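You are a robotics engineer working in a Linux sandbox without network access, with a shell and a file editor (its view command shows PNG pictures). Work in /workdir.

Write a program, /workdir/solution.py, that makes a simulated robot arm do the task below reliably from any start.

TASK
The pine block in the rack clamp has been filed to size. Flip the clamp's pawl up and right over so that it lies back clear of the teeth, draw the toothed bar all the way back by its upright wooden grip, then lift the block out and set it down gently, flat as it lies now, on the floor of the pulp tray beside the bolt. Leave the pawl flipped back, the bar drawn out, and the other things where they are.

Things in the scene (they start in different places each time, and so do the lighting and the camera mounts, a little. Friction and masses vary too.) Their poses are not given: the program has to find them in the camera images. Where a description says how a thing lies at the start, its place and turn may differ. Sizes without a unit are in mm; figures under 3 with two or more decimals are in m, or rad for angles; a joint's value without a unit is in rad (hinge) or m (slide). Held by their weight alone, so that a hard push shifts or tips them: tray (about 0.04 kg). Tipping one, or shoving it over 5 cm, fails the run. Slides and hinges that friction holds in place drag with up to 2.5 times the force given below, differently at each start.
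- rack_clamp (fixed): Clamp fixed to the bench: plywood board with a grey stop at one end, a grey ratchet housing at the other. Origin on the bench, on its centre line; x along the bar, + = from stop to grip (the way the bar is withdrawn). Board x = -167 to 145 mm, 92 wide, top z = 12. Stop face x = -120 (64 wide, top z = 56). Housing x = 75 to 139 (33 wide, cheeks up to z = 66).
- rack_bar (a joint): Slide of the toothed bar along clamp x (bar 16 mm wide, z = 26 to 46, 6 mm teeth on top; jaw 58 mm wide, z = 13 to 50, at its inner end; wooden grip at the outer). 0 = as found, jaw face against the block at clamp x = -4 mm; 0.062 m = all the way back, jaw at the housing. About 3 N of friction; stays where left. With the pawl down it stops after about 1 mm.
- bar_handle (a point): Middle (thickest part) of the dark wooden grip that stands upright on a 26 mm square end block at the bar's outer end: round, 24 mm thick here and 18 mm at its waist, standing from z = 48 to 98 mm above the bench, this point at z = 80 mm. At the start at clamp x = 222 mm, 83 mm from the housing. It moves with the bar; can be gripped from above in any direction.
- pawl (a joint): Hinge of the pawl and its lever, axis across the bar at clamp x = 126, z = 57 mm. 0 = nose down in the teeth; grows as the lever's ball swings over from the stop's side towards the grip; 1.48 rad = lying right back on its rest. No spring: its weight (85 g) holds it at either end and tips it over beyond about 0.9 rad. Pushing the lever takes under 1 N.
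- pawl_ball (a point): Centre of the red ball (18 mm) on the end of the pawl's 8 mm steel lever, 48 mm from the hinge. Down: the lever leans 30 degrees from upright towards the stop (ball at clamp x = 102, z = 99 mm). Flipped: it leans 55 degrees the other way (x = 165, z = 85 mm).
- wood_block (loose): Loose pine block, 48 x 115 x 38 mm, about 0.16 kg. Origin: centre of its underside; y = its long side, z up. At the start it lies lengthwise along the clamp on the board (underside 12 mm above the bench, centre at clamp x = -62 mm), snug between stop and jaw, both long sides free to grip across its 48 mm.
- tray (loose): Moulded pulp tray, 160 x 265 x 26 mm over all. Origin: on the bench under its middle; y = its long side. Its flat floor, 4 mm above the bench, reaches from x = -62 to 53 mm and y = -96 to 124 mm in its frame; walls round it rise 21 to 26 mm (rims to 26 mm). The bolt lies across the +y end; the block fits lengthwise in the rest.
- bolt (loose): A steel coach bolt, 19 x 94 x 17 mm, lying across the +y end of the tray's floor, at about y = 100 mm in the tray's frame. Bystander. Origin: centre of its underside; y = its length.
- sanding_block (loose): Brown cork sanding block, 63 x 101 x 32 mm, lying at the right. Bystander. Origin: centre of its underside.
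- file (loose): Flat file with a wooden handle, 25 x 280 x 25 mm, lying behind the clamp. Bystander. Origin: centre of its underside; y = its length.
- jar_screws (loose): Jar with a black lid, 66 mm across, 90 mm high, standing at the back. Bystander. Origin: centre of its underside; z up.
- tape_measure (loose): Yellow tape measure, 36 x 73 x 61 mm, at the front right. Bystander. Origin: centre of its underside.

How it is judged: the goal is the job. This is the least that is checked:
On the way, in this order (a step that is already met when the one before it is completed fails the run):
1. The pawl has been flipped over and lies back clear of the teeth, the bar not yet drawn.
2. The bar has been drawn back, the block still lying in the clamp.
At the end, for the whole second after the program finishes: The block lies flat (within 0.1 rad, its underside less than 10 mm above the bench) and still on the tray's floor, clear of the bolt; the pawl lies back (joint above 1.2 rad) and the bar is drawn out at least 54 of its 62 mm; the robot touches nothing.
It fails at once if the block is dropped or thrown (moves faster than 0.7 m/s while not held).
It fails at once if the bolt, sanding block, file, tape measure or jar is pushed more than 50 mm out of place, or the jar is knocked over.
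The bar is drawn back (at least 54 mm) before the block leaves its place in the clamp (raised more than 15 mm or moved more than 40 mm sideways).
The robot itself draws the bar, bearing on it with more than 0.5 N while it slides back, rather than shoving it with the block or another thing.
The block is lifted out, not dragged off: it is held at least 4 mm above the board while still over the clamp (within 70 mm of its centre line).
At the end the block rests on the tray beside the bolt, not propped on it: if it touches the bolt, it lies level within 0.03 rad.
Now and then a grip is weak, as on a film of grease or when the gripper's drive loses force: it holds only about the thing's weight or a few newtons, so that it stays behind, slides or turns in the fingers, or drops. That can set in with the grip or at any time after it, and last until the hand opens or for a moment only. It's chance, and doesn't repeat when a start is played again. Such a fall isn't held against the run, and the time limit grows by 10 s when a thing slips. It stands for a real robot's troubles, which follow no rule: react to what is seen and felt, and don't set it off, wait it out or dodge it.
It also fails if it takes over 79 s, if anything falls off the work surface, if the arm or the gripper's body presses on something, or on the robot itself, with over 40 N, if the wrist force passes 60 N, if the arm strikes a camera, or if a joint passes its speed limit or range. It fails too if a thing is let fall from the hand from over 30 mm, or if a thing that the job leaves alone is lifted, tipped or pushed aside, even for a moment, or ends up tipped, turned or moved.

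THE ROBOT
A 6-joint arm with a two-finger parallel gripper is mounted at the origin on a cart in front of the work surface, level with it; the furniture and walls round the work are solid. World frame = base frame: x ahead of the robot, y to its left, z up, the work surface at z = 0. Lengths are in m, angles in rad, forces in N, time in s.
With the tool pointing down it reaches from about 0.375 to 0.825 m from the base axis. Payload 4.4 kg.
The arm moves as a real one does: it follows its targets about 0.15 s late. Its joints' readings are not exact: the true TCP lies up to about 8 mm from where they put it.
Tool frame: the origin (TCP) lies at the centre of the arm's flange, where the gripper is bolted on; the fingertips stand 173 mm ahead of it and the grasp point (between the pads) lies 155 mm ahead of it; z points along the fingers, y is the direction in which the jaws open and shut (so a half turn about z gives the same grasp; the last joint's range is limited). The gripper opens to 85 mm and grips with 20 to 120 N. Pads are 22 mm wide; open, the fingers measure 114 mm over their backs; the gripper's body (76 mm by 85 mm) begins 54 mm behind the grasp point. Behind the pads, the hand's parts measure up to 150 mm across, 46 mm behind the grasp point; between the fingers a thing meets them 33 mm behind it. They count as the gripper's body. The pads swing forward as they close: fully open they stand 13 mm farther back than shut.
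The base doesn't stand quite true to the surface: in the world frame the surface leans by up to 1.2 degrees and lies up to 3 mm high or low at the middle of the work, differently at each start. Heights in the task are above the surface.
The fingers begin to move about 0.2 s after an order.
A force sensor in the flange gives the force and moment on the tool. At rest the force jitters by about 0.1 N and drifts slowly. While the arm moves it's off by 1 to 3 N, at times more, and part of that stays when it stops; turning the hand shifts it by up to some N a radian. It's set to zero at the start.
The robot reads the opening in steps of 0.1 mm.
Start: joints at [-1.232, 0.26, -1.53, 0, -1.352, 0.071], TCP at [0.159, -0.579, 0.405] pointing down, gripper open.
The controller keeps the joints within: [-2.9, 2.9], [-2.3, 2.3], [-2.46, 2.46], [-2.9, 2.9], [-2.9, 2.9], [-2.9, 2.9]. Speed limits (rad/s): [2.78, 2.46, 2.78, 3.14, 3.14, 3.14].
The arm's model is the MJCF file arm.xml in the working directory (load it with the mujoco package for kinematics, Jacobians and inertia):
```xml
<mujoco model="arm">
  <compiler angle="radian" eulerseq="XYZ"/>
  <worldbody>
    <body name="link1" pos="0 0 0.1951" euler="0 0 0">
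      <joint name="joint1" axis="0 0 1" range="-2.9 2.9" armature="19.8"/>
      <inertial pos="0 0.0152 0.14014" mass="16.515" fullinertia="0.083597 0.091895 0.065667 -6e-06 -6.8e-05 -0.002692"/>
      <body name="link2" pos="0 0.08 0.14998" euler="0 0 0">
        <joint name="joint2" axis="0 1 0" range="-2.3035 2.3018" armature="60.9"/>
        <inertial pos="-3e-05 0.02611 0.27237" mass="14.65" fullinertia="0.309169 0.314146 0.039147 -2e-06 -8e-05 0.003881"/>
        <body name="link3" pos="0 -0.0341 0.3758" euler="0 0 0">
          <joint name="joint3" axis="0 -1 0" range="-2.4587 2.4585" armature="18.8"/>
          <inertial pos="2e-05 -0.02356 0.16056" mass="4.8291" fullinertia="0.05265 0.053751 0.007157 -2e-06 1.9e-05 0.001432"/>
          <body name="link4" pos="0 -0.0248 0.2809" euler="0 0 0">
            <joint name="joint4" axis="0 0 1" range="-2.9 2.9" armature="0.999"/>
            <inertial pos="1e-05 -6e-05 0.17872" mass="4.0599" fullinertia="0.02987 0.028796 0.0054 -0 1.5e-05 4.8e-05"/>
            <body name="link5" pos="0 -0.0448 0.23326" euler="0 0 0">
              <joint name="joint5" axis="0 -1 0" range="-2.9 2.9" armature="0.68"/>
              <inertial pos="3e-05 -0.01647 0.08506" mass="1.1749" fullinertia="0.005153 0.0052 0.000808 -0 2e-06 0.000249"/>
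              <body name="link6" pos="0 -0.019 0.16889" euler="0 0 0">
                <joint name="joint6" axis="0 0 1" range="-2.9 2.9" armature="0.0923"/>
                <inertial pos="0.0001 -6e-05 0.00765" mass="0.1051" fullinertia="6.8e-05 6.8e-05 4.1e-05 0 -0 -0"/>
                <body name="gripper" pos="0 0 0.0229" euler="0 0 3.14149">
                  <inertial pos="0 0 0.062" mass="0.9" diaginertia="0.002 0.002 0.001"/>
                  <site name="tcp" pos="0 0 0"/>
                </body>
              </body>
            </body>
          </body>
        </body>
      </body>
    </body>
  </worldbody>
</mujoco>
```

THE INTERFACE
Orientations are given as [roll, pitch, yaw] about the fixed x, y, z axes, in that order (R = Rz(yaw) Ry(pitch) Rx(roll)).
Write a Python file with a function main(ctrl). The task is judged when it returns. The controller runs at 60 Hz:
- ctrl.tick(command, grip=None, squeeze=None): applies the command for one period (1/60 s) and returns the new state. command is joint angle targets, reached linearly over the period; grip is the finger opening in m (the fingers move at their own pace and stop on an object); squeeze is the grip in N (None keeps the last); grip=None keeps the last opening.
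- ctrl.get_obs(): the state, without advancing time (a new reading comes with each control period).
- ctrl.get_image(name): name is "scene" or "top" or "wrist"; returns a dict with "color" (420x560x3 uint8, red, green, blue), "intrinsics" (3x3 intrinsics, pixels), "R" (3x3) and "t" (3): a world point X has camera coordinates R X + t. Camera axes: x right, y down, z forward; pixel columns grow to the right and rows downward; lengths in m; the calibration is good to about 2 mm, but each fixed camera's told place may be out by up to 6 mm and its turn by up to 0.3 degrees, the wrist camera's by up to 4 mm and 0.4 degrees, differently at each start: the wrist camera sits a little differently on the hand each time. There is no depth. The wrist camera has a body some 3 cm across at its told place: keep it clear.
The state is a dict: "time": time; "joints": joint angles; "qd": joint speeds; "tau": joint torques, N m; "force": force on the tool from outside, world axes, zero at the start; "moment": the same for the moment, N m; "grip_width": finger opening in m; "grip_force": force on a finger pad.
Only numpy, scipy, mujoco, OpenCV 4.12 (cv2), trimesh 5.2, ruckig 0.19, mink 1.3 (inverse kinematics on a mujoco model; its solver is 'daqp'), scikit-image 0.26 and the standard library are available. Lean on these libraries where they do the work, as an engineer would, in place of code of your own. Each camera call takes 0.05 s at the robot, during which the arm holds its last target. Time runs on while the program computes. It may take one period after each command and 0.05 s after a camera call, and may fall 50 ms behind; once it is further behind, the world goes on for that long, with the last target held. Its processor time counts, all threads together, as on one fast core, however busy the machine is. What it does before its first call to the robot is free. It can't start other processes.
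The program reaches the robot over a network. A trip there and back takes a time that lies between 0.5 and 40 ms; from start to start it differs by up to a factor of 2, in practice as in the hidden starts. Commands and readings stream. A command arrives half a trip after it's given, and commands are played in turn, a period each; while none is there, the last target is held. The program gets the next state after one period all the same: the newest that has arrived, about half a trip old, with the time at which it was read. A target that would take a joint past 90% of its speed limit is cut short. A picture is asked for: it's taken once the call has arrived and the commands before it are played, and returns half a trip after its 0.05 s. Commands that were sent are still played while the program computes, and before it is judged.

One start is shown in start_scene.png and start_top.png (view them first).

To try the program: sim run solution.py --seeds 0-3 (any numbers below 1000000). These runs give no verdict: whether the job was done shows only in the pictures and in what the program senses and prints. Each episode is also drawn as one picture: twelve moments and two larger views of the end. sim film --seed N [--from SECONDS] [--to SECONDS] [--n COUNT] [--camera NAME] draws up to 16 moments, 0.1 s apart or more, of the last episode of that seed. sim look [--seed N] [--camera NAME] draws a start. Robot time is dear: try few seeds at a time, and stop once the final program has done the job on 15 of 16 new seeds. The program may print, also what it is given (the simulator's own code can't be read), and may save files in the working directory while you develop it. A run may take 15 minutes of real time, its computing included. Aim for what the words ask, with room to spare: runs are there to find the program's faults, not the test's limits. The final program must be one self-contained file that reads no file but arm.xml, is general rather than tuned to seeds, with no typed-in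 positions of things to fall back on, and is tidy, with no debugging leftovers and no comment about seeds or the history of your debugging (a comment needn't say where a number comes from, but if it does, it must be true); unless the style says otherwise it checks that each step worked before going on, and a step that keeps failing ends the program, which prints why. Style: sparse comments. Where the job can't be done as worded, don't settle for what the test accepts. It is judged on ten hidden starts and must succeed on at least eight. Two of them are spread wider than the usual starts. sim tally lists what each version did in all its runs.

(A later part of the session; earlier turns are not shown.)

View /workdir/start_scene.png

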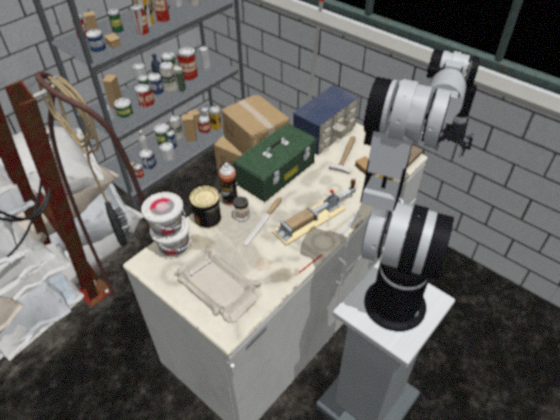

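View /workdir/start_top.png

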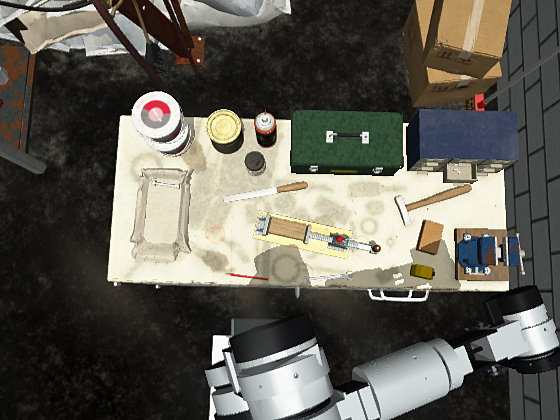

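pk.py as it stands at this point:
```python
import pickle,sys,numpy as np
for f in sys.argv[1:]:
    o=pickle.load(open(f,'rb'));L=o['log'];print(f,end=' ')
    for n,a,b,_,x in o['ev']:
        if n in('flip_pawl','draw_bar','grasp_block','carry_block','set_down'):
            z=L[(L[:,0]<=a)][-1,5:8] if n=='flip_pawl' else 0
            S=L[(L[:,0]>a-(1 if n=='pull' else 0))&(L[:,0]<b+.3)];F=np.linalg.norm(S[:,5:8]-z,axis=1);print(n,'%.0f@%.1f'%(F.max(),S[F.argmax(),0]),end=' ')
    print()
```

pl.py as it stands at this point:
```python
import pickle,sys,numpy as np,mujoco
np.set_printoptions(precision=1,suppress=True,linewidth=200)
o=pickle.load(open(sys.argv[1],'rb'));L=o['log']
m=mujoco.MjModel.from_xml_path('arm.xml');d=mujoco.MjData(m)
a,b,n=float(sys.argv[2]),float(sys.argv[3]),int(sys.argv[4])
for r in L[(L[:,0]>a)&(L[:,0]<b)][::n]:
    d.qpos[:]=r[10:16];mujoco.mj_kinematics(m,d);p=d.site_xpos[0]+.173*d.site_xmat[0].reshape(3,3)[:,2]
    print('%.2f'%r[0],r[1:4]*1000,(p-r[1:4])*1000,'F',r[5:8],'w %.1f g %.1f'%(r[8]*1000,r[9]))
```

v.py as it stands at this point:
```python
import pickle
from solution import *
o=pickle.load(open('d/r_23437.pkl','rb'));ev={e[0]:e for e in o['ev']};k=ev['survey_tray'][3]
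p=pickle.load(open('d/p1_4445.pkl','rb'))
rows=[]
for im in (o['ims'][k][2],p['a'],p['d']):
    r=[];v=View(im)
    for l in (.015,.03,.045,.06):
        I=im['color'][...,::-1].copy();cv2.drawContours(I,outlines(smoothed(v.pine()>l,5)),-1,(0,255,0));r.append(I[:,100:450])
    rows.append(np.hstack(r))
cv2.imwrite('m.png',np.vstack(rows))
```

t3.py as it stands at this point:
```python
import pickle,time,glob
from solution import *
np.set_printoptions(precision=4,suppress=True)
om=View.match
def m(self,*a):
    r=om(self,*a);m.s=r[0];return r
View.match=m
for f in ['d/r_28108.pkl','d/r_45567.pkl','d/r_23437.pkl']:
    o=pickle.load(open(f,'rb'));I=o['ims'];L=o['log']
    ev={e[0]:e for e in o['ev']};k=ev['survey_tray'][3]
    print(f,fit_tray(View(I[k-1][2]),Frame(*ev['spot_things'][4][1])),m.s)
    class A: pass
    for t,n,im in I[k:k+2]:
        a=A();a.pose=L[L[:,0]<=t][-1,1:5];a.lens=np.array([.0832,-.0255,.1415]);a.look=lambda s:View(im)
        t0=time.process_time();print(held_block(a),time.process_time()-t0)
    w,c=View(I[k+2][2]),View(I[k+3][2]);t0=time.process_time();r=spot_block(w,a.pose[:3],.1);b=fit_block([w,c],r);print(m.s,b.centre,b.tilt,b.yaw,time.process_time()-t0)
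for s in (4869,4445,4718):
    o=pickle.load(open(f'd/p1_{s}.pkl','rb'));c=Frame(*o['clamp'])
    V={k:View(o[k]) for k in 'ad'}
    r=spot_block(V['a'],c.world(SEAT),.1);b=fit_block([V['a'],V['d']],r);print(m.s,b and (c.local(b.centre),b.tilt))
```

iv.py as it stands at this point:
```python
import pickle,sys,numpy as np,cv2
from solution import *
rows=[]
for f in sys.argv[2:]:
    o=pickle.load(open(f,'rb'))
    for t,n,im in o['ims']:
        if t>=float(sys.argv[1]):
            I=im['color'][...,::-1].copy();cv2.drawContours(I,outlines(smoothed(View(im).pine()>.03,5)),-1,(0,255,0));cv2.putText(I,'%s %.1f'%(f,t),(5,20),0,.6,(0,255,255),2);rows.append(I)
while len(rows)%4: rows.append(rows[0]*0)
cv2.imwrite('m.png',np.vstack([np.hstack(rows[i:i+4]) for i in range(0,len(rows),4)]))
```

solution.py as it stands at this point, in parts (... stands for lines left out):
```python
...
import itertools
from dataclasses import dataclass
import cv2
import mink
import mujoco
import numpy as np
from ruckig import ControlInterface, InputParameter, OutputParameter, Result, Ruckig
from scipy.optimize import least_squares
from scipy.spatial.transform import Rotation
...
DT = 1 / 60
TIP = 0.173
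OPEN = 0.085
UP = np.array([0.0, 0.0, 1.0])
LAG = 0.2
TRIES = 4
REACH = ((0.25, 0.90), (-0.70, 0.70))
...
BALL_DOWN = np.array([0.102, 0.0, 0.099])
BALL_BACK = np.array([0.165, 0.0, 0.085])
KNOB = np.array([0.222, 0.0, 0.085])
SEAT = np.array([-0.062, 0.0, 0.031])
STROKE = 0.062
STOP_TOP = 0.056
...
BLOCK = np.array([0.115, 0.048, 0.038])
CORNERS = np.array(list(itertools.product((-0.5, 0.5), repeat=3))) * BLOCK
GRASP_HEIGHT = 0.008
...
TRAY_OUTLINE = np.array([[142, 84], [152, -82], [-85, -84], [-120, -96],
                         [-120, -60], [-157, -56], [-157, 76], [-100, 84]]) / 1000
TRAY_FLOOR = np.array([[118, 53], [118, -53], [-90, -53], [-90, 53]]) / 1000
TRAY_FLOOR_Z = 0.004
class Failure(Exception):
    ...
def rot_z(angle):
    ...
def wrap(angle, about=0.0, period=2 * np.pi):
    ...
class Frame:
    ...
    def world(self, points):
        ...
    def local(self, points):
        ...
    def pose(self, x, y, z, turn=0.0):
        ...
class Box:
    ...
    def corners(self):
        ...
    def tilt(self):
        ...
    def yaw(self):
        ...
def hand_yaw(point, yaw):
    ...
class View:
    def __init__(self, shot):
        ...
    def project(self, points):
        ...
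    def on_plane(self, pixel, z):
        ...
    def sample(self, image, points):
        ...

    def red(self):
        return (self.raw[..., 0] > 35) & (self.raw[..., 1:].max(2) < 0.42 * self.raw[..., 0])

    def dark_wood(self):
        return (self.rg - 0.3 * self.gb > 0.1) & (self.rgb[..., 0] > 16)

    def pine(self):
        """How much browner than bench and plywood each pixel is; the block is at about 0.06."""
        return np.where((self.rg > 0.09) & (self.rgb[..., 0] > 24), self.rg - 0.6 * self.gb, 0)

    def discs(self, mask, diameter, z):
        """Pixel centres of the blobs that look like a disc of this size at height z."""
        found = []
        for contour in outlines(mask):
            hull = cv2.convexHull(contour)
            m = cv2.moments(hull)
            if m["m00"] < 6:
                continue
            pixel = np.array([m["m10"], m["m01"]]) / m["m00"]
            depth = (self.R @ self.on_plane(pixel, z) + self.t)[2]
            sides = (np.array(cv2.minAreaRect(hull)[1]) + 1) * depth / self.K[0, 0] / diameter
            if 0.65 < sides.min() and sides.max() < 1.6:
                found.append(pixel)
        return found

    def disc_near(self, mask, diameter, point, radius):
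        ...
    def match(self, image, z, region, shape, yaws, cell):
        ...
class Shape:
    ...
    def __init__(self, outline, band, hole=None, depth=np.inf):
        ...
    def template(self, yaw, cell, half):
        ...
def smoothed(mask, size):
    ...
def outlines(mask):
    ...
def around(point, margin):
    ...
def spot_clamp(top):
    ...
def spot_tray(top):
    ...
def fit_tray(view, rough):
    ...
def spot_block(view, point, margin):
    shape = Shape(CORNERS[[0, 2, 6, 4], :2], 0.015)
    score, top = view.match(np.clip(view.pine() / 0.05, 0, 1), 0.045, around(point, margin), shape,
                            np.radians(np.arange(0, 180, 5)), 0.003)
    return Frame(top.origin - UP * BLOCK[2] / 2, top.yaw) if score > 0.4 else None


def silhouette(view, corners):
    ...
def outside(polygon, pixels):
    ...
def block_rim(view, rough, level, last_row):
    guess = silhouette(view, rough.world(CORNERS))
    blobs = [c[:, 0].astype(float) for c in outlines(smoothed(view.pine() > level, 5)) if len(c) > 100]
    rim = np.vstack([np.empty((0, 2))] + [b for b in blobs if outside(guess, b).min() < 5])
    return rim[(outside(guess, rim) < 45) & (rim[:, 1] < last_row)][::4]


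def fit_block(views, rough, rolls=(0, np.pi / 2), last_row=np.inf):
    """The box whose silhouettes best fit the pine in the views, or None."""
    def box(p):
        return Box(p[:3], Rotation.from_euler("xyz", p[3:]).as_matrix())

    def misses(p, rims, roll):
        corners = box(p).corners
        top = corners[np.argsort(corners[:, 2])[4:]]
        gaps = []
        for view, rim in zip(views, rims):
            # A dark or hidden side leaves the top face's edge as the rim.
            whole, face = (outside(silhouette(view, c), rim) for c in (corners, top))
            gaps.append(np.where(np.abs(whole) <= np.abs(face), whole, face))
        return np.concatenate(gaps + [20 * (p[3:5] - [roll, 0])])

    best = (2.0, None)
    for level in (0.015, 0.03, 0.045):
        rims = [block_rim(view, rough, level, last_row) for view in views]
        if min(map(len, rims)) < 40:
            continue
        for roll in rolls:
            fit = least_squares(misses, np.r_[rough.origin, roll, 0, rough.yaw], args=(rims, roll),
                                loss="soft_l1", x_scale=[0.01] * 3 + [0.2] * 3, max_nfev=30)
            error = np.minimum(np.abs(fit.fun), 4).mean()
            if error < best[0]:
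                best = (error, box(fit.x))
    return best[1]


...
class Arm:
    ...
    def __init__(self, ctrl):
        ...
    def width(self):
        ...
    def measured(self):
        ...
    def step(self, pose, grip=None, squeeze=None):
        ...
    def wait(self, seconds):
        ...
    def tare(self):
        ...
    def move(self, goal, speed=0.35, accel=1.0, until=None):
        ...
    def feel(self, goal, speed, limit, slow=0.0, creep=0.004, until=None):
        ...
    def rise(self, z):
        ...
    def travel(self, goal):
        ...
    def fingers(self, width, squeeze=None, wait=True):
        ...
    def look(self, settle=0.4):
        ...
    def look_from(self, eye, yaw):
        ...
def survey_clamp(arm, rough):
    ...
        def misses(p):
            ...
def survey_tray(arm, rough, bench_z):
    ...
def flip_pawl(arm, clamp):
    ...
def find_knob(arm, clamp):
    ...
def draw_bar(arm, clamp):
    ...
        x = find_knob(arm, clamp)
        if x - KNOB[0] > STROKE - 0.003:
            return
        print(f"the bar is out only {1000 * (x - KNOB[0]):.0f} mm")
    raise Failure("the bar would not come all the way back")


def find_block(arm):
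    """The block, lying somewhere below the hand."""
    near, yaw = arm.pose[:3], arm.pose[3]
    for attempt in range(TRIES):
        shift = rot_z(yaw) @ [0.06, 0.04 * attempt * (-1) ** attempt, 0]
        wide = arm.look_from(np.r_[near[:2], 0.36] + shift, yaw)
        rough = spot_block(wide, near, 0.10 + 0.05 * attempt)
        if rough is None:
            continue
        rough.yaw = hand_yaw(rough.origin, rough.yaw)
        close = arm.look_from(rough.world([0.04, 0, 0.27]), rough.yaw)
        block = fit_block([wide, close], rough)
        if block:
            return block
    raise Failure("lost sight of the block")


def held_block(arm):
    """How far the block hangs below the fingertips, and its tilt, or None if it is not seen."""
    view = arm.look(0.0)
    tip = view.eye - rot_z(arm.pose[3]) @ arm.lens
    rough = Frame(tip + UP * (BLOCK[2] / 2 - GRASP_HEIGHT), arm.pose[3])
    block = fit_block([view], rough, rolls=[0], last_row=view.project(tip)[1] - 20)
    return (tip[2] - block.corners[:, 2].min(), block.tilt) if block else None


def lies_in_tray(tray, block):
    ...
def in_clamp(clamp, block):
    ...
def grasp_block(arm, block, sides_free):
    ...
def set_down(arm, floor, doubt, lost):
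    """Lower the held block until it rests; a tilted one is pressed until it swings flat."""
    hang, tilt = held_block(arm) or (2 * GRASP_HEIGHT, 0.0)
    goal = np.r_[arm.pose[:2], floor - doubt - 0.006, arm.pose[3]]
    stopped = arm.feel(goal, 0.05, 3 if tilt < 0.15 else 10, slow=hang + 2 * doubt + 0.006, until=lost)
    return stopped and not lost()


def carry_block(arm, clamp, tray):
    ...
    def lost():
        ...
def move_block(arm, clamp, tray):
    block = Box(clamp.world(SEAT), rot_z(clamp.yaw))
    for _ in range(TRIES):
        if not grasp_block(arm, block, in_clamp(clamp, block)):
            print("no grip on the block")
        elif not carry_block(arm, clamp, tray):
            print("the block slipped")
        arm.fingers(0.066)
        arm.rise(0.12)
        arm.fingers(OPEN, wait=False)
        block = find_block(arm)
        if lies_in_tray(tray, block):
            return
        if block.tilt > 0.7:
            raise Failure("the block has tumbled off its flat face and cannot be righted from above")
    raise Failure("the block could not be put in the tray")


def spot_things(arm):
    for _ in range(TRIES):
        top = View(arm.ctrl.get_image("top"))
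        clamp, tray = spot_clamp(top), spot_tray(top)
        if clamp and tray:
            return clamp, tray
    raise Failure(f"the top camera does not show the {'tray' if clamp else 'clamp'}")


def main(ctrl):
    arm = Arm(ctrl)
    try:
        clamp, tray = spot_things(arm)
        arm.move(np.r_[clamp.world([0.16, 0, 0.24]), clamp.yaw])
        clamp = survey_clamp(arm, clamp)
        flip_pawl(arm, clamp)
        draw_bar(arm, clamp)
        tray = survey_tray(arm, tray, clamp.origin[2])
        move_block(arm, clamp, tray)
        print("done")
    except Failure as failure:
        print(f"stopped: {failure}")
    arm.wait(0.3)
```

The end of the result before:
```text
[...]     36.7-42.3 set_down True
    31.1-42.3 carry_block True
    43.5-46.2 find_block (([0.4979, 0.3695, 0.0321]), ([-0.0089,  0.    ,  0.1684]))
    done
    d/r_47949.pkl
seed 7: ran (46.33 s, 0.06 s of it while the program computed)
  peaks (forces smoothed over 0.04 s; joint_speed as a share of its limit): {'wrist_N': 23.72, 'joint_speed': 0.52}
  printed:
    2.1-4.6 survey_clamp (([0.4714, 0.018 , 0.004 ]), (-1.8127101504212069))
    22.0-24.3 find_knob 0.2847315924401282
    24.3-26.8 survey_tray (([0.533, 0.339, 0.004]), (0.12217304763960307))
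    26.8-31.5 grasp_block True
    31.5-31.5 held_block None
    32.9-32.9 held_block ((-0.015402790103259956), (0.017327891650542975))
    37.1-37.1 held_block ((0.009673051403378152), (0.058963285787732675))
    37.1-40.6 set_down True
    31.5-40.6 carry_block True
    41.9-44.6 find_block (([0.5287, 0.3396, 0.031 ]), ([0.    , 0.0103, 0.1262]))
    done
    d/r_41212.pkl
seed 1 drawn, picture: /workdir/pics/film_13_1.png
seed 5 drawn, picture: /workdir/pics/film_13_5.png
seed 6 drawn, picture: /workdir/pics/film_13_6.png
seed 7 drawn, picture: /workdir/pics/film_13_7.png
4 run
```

```bash
cd /workdir; python pk.py d/r_28108.pkl d/r_86695.pkl d/r_47949.pkl d/r_41212.pkl; python pl.py d/r_41212.pkl 14.5 22 12; python iv.py 30 d/r_41212.pkl d/r_28108.pkl; sim film --seed 7 --from 7 --to 22 --n 16 --camera wrist
```

View /workdir/m.png

```text
d/r_28108.pkl flip_pawl 4@8.1 draw_bar 29@21.2 grasp_block 25@31.3 set_down 10@42.3 carry_block 19@31.7 
d/r_86695.pkl flip_pawl 3@4.7 draw_bar 20@20.0 grasp_block 32@30.5 set_down 7@39.9 carry_block 22@30.9 
d/r_47949.pkl flip_pawl 3@8.0 draw_bar 21@20.8 grasp_block 27@30.9 set_down 17@42.3 carry_block 17@42.3 
d/r_41212.pkl flip_pawl 3@5.1 draw_bar 26@20.9 grasp_block 23@31.4 set_down 6@40.6 carry_block 14@31.6 
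14.52 [ 418.2 -197.5  133.5] [0.4 0.1 5.8] F [-3.1  1.6 -0. ] w 44.0 g 0.0
14.72 [ 418.2 -197.5  121.5] [ 1.8 -0.5 12.2] F [-2.4  1.6  0.9] w 44.0 g 0.0
14.92 [ 418.2 -197.5  109.5] [-0.2  0.1  8.9] F [-2.1  1.8  1.5] w 44.0 g 0.0
15.12 [ 418.2 -197.5   97.5] [-0.5  0.2  7.9] F [-2.2  1.4  0.7] w 44.0 g 0.0
15.32 [ 418.2 -197.5   85.6] [ 0.2 -0.1  9.1] F [-2.1  1.3  0.8] w 44.0 g 0.0
15.52 [ 418.2 -197.5   76.6] [-0.1  0.1  6.4] F [-2.8  2.   0.3] w 44.0 g 0.0
15.72 [ 418.2 -197.5   71.7] [-0.5  0.2  2.8] F [-2.4  1.2  0.1] w 44.0 g 0.0
15.92 [ 418.2 -197.5   71. ] [-0.2  0.1  0.3] F [-2.5  1.5  0.2] w 44.0 g 0.0
16.12 [ 418.2 -197.5   71. ] [ 0.1 -0.   0.2] F [-2.4  1.7  0.8] w 44.0 g 0.0
16.32 [ 417.2 -201.5   71. ] [1.  3.7 0.2] F [-2.5  1.8  0. ] w 44.0 g 0.0
16.52 [ 415.5 -208.3   71. ] [-0.3  5.7 -0.8] F [-2.3  1.7  0.4] w 44.0 g 0.0
16.72 [ 413.9 -215.1   71. ] [-3.   6.5 -3.2] F [-2.5  1.9 -0.2] w 44.0 g 0.0
16.92 [ 412.2 -221.9   71. ] [-1.4  6.3 -2.3] F [-5.9  9.  -3.8] w 44.0 g 3.1
17.12 [ 410.5 -228.7   71. ] [-1.3  6.3 -2.3] F [-4.6  8.8 -4. ] w 44.0 g 3.1
17.32 [ 408.8 -235.5   71. ] [-1.3  6.3 -2.4] F [-5.2  8.6 -3.5] w 44.0 g 3.1
17.52 [ 407.2 -242.3   71. ] [-1.1  6.3 -2.4] F [-5.9  9.  -4.1] w 44.0 g 3.1
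17.72 [ 405.5 -249.1   71. ] [-0.9  6.2 -2.4] F [-5.5  9.  -3.5] w 44.0 g 3.1
17.92 [ 403.8 -255.9   71. ] [-0.8  6.2 -2.4] F [-5.8  9.9 -3.3] w 44.0 g 3.1
18.12 [ 402.5 -261.3   71. ] [-0.9  4.8 -2.4] F [-6.1  9.1 -2.6] w 44.0 g 3.1
18.32 [ 402.1 -262.9   71. ] [-1.5  1.8 -2.5] F [-6.4  8.9 -1.1] w 44.0 g 3.0
18.52 [ 401.9 -263.7   71. ] [-1.5  1.3 -2.5] F [-6.2  9.  -2.3] w 44.0 g 3.0
18.72 [ 401.7 -264.4   71. ] [-1.5  1.4 -2.4] F [-5.7  8.9 -3.3] w 44.0 g 3.0
18.92 [ 401.5 -265.2   71. ] [-1.4  1.4 -2.4] F [-6.   9.  -2.7] w 44.0 g 3.0
19.12 [ 401.3 -266.    71. ] [-1.4  1.3 -2.4] F [-5.9  8.7 -3.2] w 44.0 g 3.0
19.32 [ 401.1 -266.8   71. ] [-1.4  1.3 -2.4] F [-5.8  8.5 -3. ] w 44.0 g 3.0
19.52 [ 400.9 -267.5   71. ] [-1.4  1.3 -2.4] F [-6.1  9.  -3.4] w 44.0 g 3.0
19.72 [ 400.7 -268.3   71. ] [-1.3  1.3 -2.4] F [-5.7  8.7 -2.9] w 44.0 g 3.0
19.92 [ 400.5 -269.1   71. ] [-1.3  1.3 -2.4] F [-6.2  9.3 -2.9] w 44.0 g 3.0
20.12 [ 400.3 -269.9   71. ] [-1.3  1.3 -2.4] F [-5.9  9.3 -2.5] w 44.0 g 3.0
20.32 [ 400.2 -270.7   71. ] [-1.3  1.3 -2.4] F [-6.1  9.4 -2.7] w 44.0 g 3.0
20.52 [ 400.  -271.4   71. ] [-1.2  1.3 -2.4] F [-5.9  9.2 -2.4] w 44.0 g 3.0
20.72 [ 399.8 -272.2   71. ] [-1.2  1.4 -2.5] F [-4.3 17.  -1.3] w 44.1 g 7.1
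20.92 [ 400.  -271.1   71. ] [-1.5  0.1 -2.6] F [-3.1 26.   2.4] w 44.1 g 11.4
21.12 [ 401.5 -265.    71. ] [-3.  -6.  -2.6] F [-4.4 24.6  2.2] w 44.1 g 10.9
21.32 [ 402.4 -261.6   71. ] [-1.  -5.7 -2.4] F [-2.7  1.2 -0.3] w 44.0 g 0.0
21.52 [ 402.4 -261.6   81.1] [ 2.4 -2.5 -9.2] F [-2.6  1.4 -0.7] w 44.0 g 0.0
21.72 [ 402.4 -261.6  115.6] [ -4.9   2.2 -30.6] F [-2.7  0.8 -1.5] w 44.0 g 0.0
21.92 [ 402.4 -261.6  129. ] [ -3.5   1.6 -10.8] F [-2.7  1.9 -0.1] w 44.0 g 0.0
picture: /workdir/pics/part_0_7.png
```

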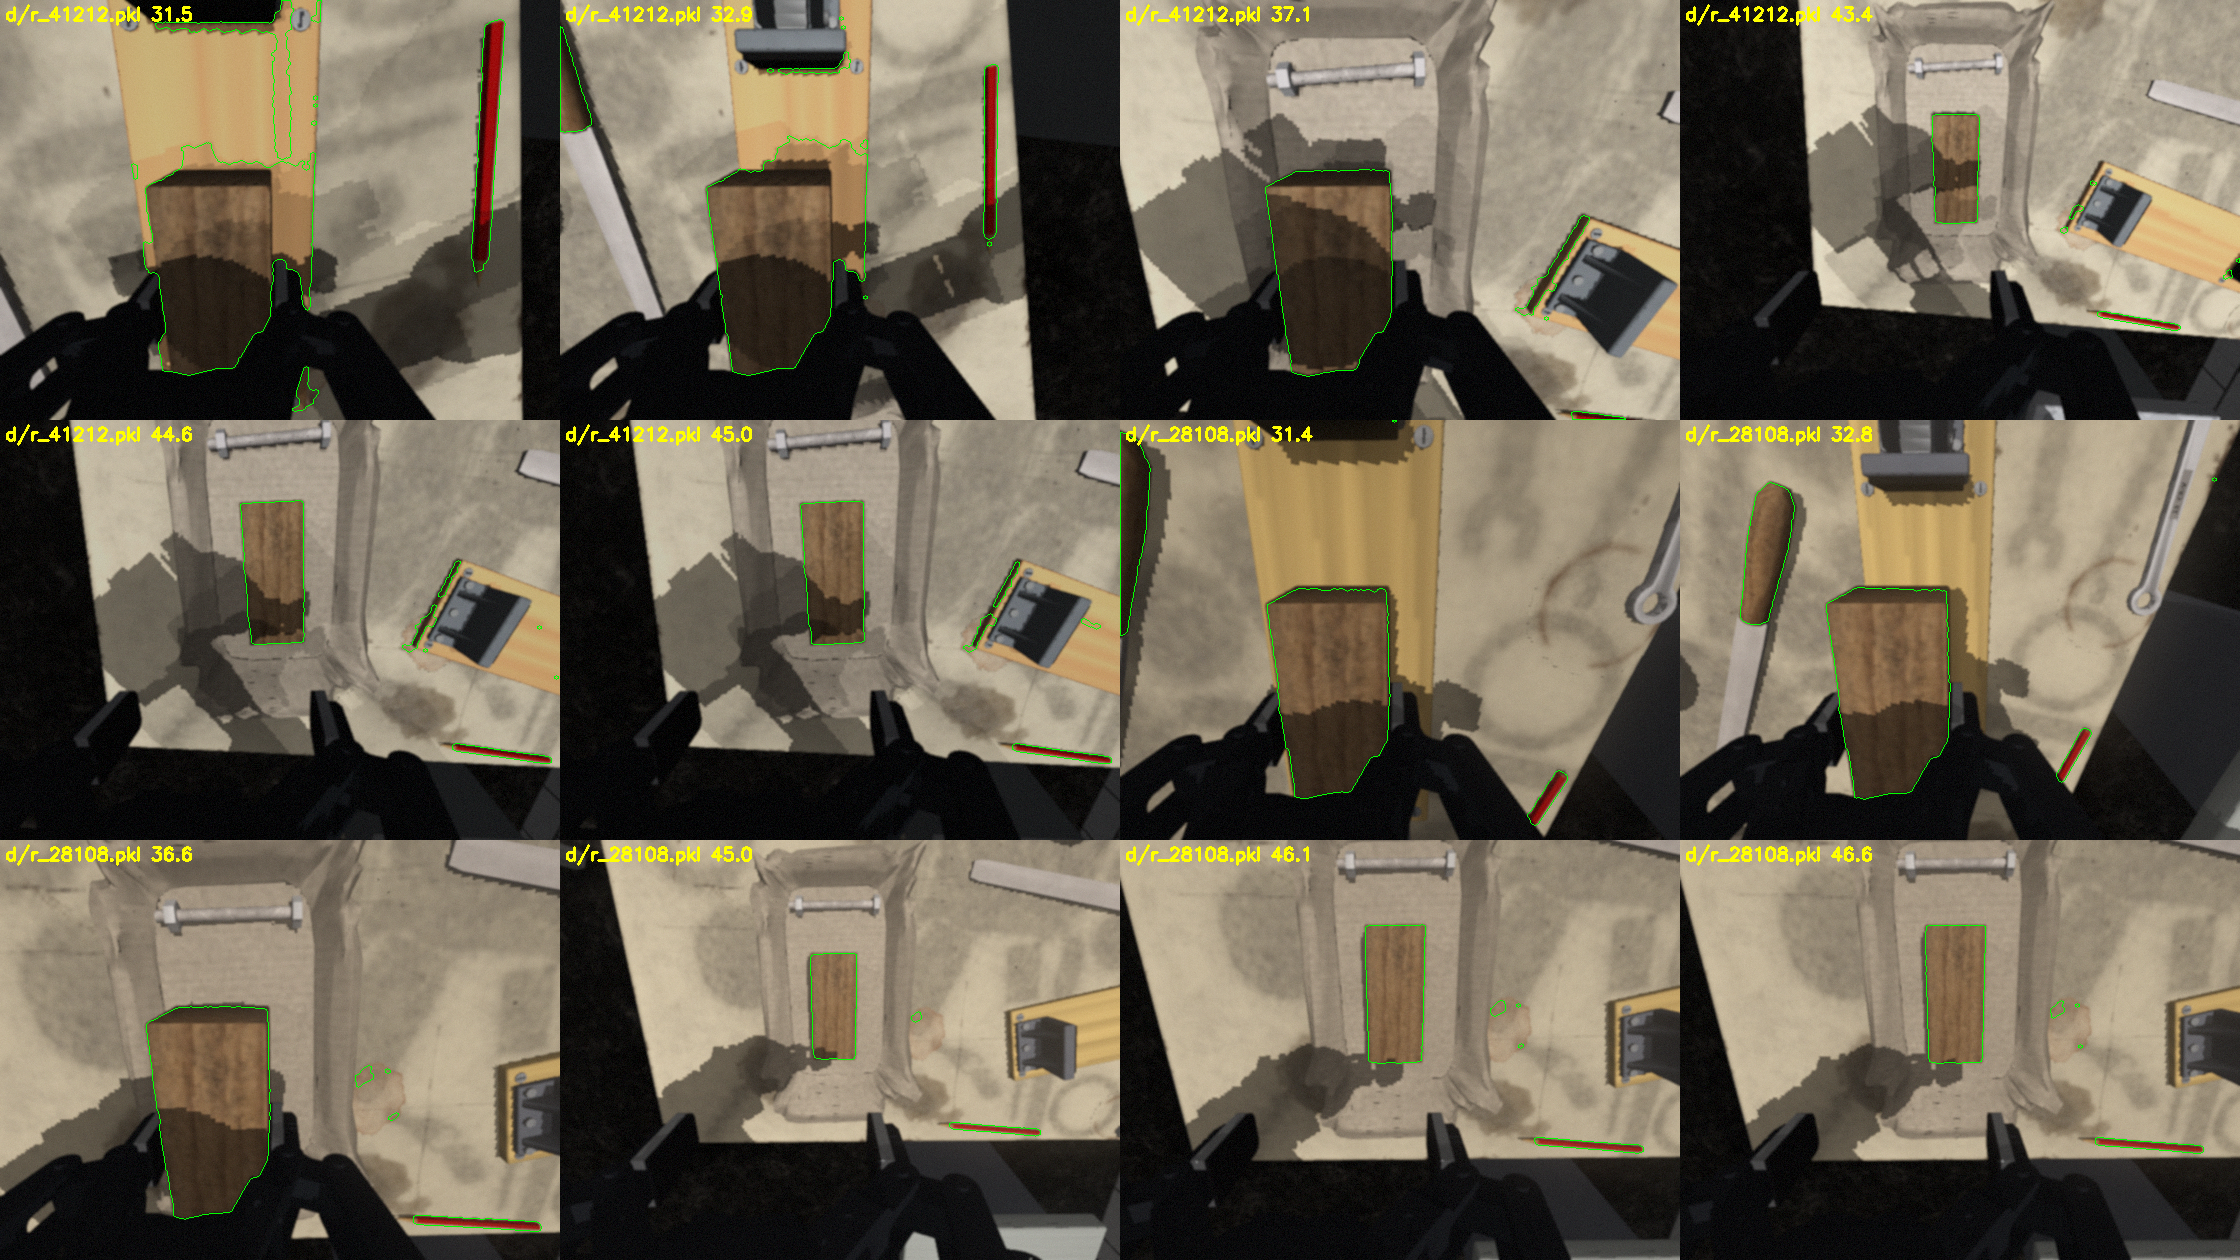

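View /workdir/pics/part_0_7.png

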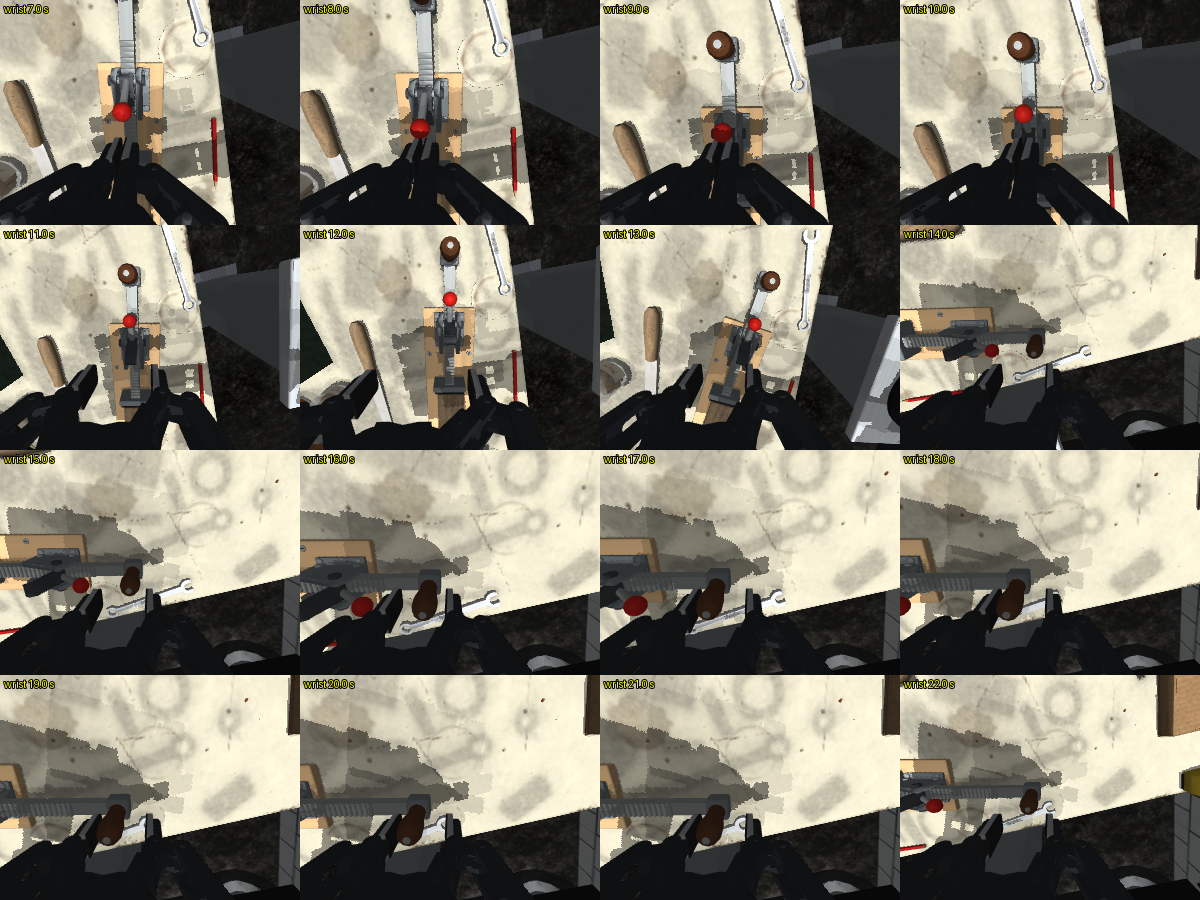

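```bash
cd /workdir; cat > v.py <<'E'
import pickle
from solution import *
rows=[]
for f in ['41212','47949','86695','28108','23437']:
    o=pickle.load(open(f'd/r_{f}.pkl','rb'));ev={e[0]:e for e in o['ev']};k=ev['survey_tray'][3]
    r=[]
    for im in (o['ims'][k][2],o['ims'][3][2]):
        v=View(im);cm=lambda f:cv2.applyColorMap(np.clip(f*255,0,255).astype(np.uint8),cv2.COLORMAP_TURBO)[100:,120:370]
        r+=[im['color'][100:,120:370,::-1],cm(v.gb/.4),cm(v.rg/.3),cm((v.rg-.6*v.gb+.05)/.2)]
    rows.append(np.hstack(r))
cv2.imwrite('m.png',np.vstack(rows))
E
python v.py
```

View /workdir/m.png

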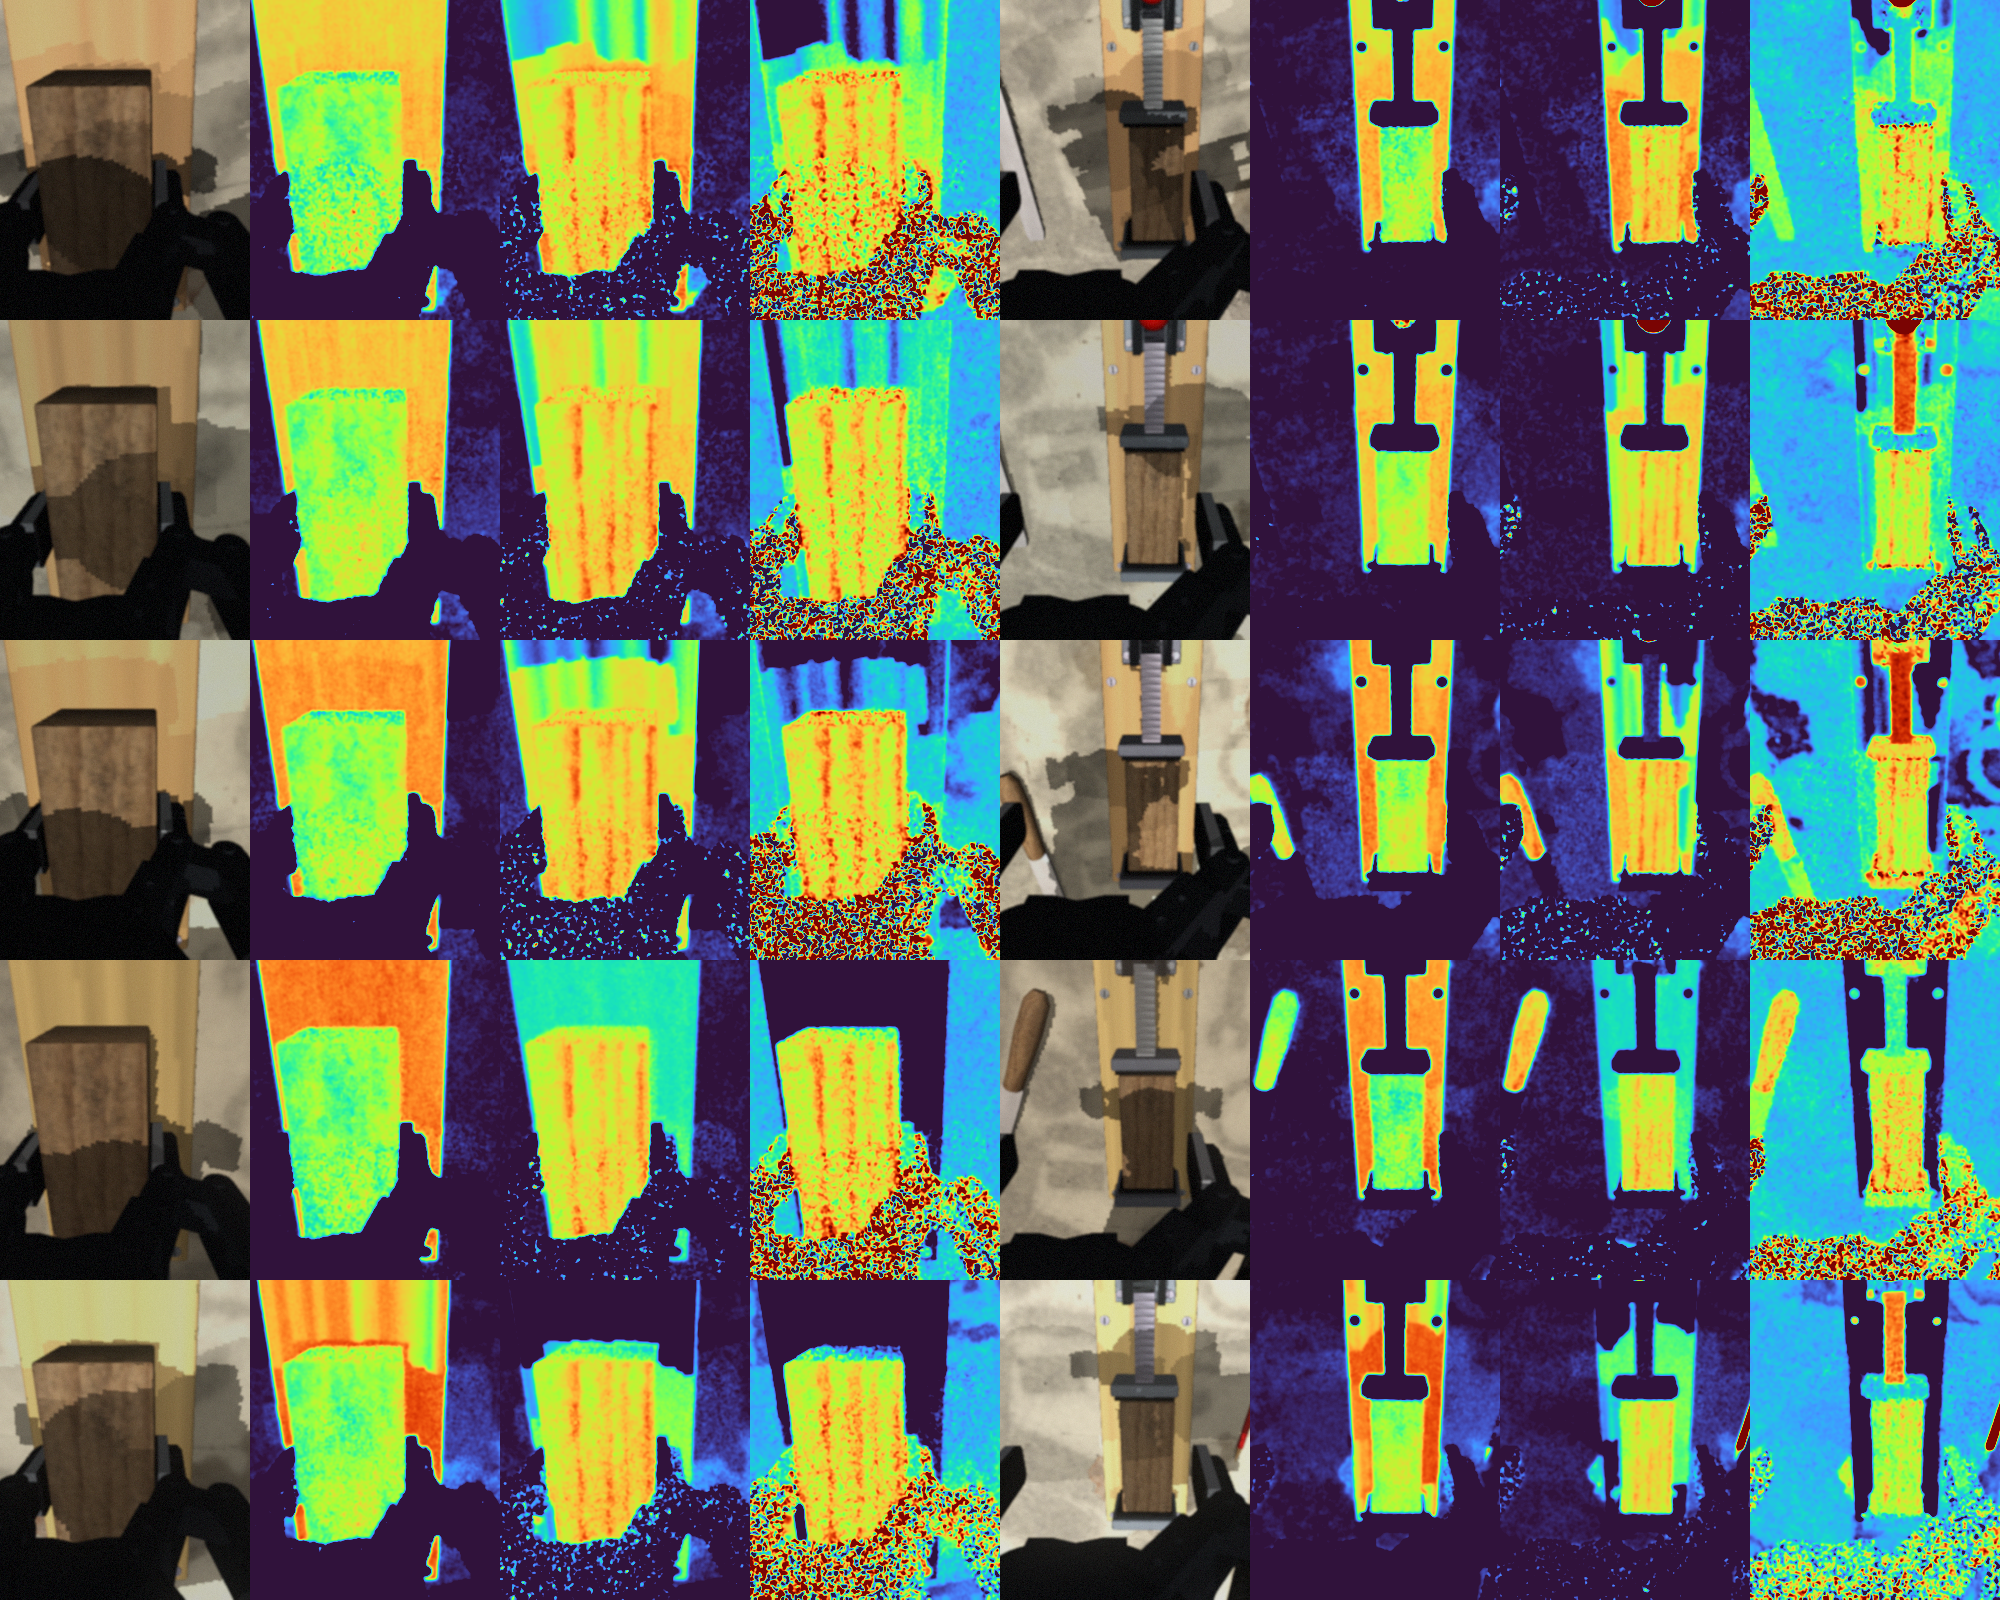

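```bash
cd /workdir; python - <<'E'
s=open('solution.py').read()
def rep(a,b):
    global s
    assert a in s,a
    s=s.replace(a,b)
i=s.index('    def pine(self)');j=s.index('    def discs(')
s=s[:i]+'''    def pine(self, yellowest=0.245):
        """Redder than the bench, less yellow than the plywood."""
        mask = (self.rg > 0.09) & (self.rg - 0.6 * self.gb > 0.01) & (self.gb < yellowest) & (self.rgb[..., 0] > 20)
        return cv2.medianBlur(mask.astype(np.uint8), 7)

'''+s[j:]
rep("view.match(np.clip(view.pine() / 0.05, 0, 1), 0.045","view.match(view.pine(), 0.045")
rep("outlines(smoothed(view.pine() > level, 5))","outlines(view.pine(level))")
rep("(0.015, 0.03, 0.045)","(0.225, 0.25, 0.3)")
rep("if score > 0.4 else","if score > 0.45 else")
open('solution.py','w').write(s)
E
sed -i "s/smoothed(View(im).pine()>.03,5)/View(im).pine()/" iv.py
cat > t3.py <<'E'
import pickle,time,glob
from solution import *
import solution as S
np.set_printoptions(precision=4,suppress=True)
om=View.match
def m(self,*a):
    r=om(self,*a);m.s=r[0];return r
View.match=m
ols=S.least_squares;E=[]
def ls(*a,**k):
    f=ols(*a,**k);E.append(round(float(np.minimum(abs(f.fun),4).mean()),1));return f
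S.least_squares=ls
for f in sorted(glob.glob('d/r_*.pkl')):
    o=pickle.load(open(f,'rb'));I=o['ims'];L=o['log']
    ev={e[0]:e for e in o['ev']};k=ev['survey_tray'][3]
    if 'held_block' not in ev or 'find_block' not in ev: continue
    print(f,fit_tray(View(I[k-1][2]),Frame(*ev['spot_things'][4][1])),round(m.s,2),'top',ev['spot_things'][4][1])
    class A: pass
    for e in o['ev']:
        if e[0]!='held_block':continue
        t,n,im=I[e[3]-1]
        a=A();a.pose=L[L[:,0]<=t][-1,1:5];a.lens=np.array([.0832,-.0255,.1415]);a.look=lambda s:View(im)
        E.clear();print('  ',np.array(held_block(a)),E)
    k=ev['find_block'][3];E.clear()
    w,c=View(I[k-2][2]),View(I[k-1][2]);r=spot_block(w,a.pose[:3],.1);b=fit_block([w,c],r);print('  ',round(m.s,2),b.centre,b.tilt,E)
for s in (4869,4445,4718):
    o=pickle.load(open(f'd/p1_{s}.pkl','rb'));c=Frame(*o['clamp'])
    V={k:View(o[k]) for k in 'ad'};E.clear()
    r=spot_block(V['a'],c.world(SEAT),.1);b=fit_block([V['a'],V['d']],r);print(m.s,b and (c.local(b.centre),b.tilt),E)
E
python t3.py
```

```text
d/r_28108.pkl Frame(origin=array([0.512, 0.273, 0.02 ]), yaw=np.float64(0.0)) 0.4 top (array([0.502, 0.272, 0.015]), np.float64(-3.141592653589793))
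   [0.0107 0.0186] [0.8, 0.7, 0.6]
   [0.009  0.0135] [2.4, 1.0, 1.0]
   [0.0101 0.0002] [0.5, 0.9, 0.9]
   0.91 [0.509  0.2762 0.0235] 0.0001840392877125011 [0.3, 2.9, 0.3, 2.9, 0.3, 2.9]
d/r_41212.pkl Frame(origin=array([0.533, 0.339, 0.02 ]), yaw=np.float64(0.12217304763960307)) 0.49 top (array([0.532, 0.338, 0.015]), np.float64(0.06981317007977318))
   [0.008 0.   ] [1.8, 0.9, 3.8]
   [0.0098 0.0057] [1.4, 0.7, 3.4]
   [0.0106 0.0504] [1.3, 2.2, 0.9]
   0.92 [0.529  0.3396 0.0316] 2.541947679107193e-07 [0.8, 1.9, 0.5, 2.0, 0.5, 2.0]
d/r_47949.pkl Frame(origin=array([0.5  , 0.372, 0.02 ]), yaw=np.float64(0.16580627893946132)) 0.48 top (array([0.502, 0.368, 0.015]), np.float64(0.13962634015954636))
   [0.0144 0.0288] [1.0, 1.0, 3.9]
   [0.0119 0.006 ] [3.1, 0.4, 3.2]
   [0.0103 0.0015] [2.1, 0.5, 0.5]
   0.92 [0.4986 0.3691 0.0348] 0.013280838018462054 [1.9, 3.0, 0.9, 2.9, 0.9, 2.9]
d/r_86695.pkl Frame(origin=array([0.5  , 0.312, 0.02 ]), yaw=np.float64(-0.08726646259971647)) 0.41 top (array([0.496, 0.308, 0.015]), np.float64(-0.13962634015954636))
   [0.0095 0.    ] [1.4, 0.8, 1.8]
   [0.0084 0.    ] [1.1, 0.9, 1.8]
   [0.0084 0.0493] [2.1, 1.0, 1.6]
   0.89 [0.4968 0.3103 0.0259] 0.0 [2.2, 2.7, 0.3, 2.8, 0.3, 2.8]
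0.8649278879165649 (array([-0.0586,  0.0107,  0.0312]), np.float64(0.01591366618694347)) [1.0, 2.2, 1.1, 2.2, 0.8, 2.1]
0.8156920671463013 (array([-0.0752,  0.0091,  0.032 ]), np.float64(0.007375286926858986)) [2.2, 2.6, 1.5, 2.9, 3.4, 3.7]
0.861029863357544 (array([-0.0705, -0.0034,  0.0302]), np.float64(0.0)) [1.5, 2.5, 1.2, 2.8, 1.1, 2.9]
```

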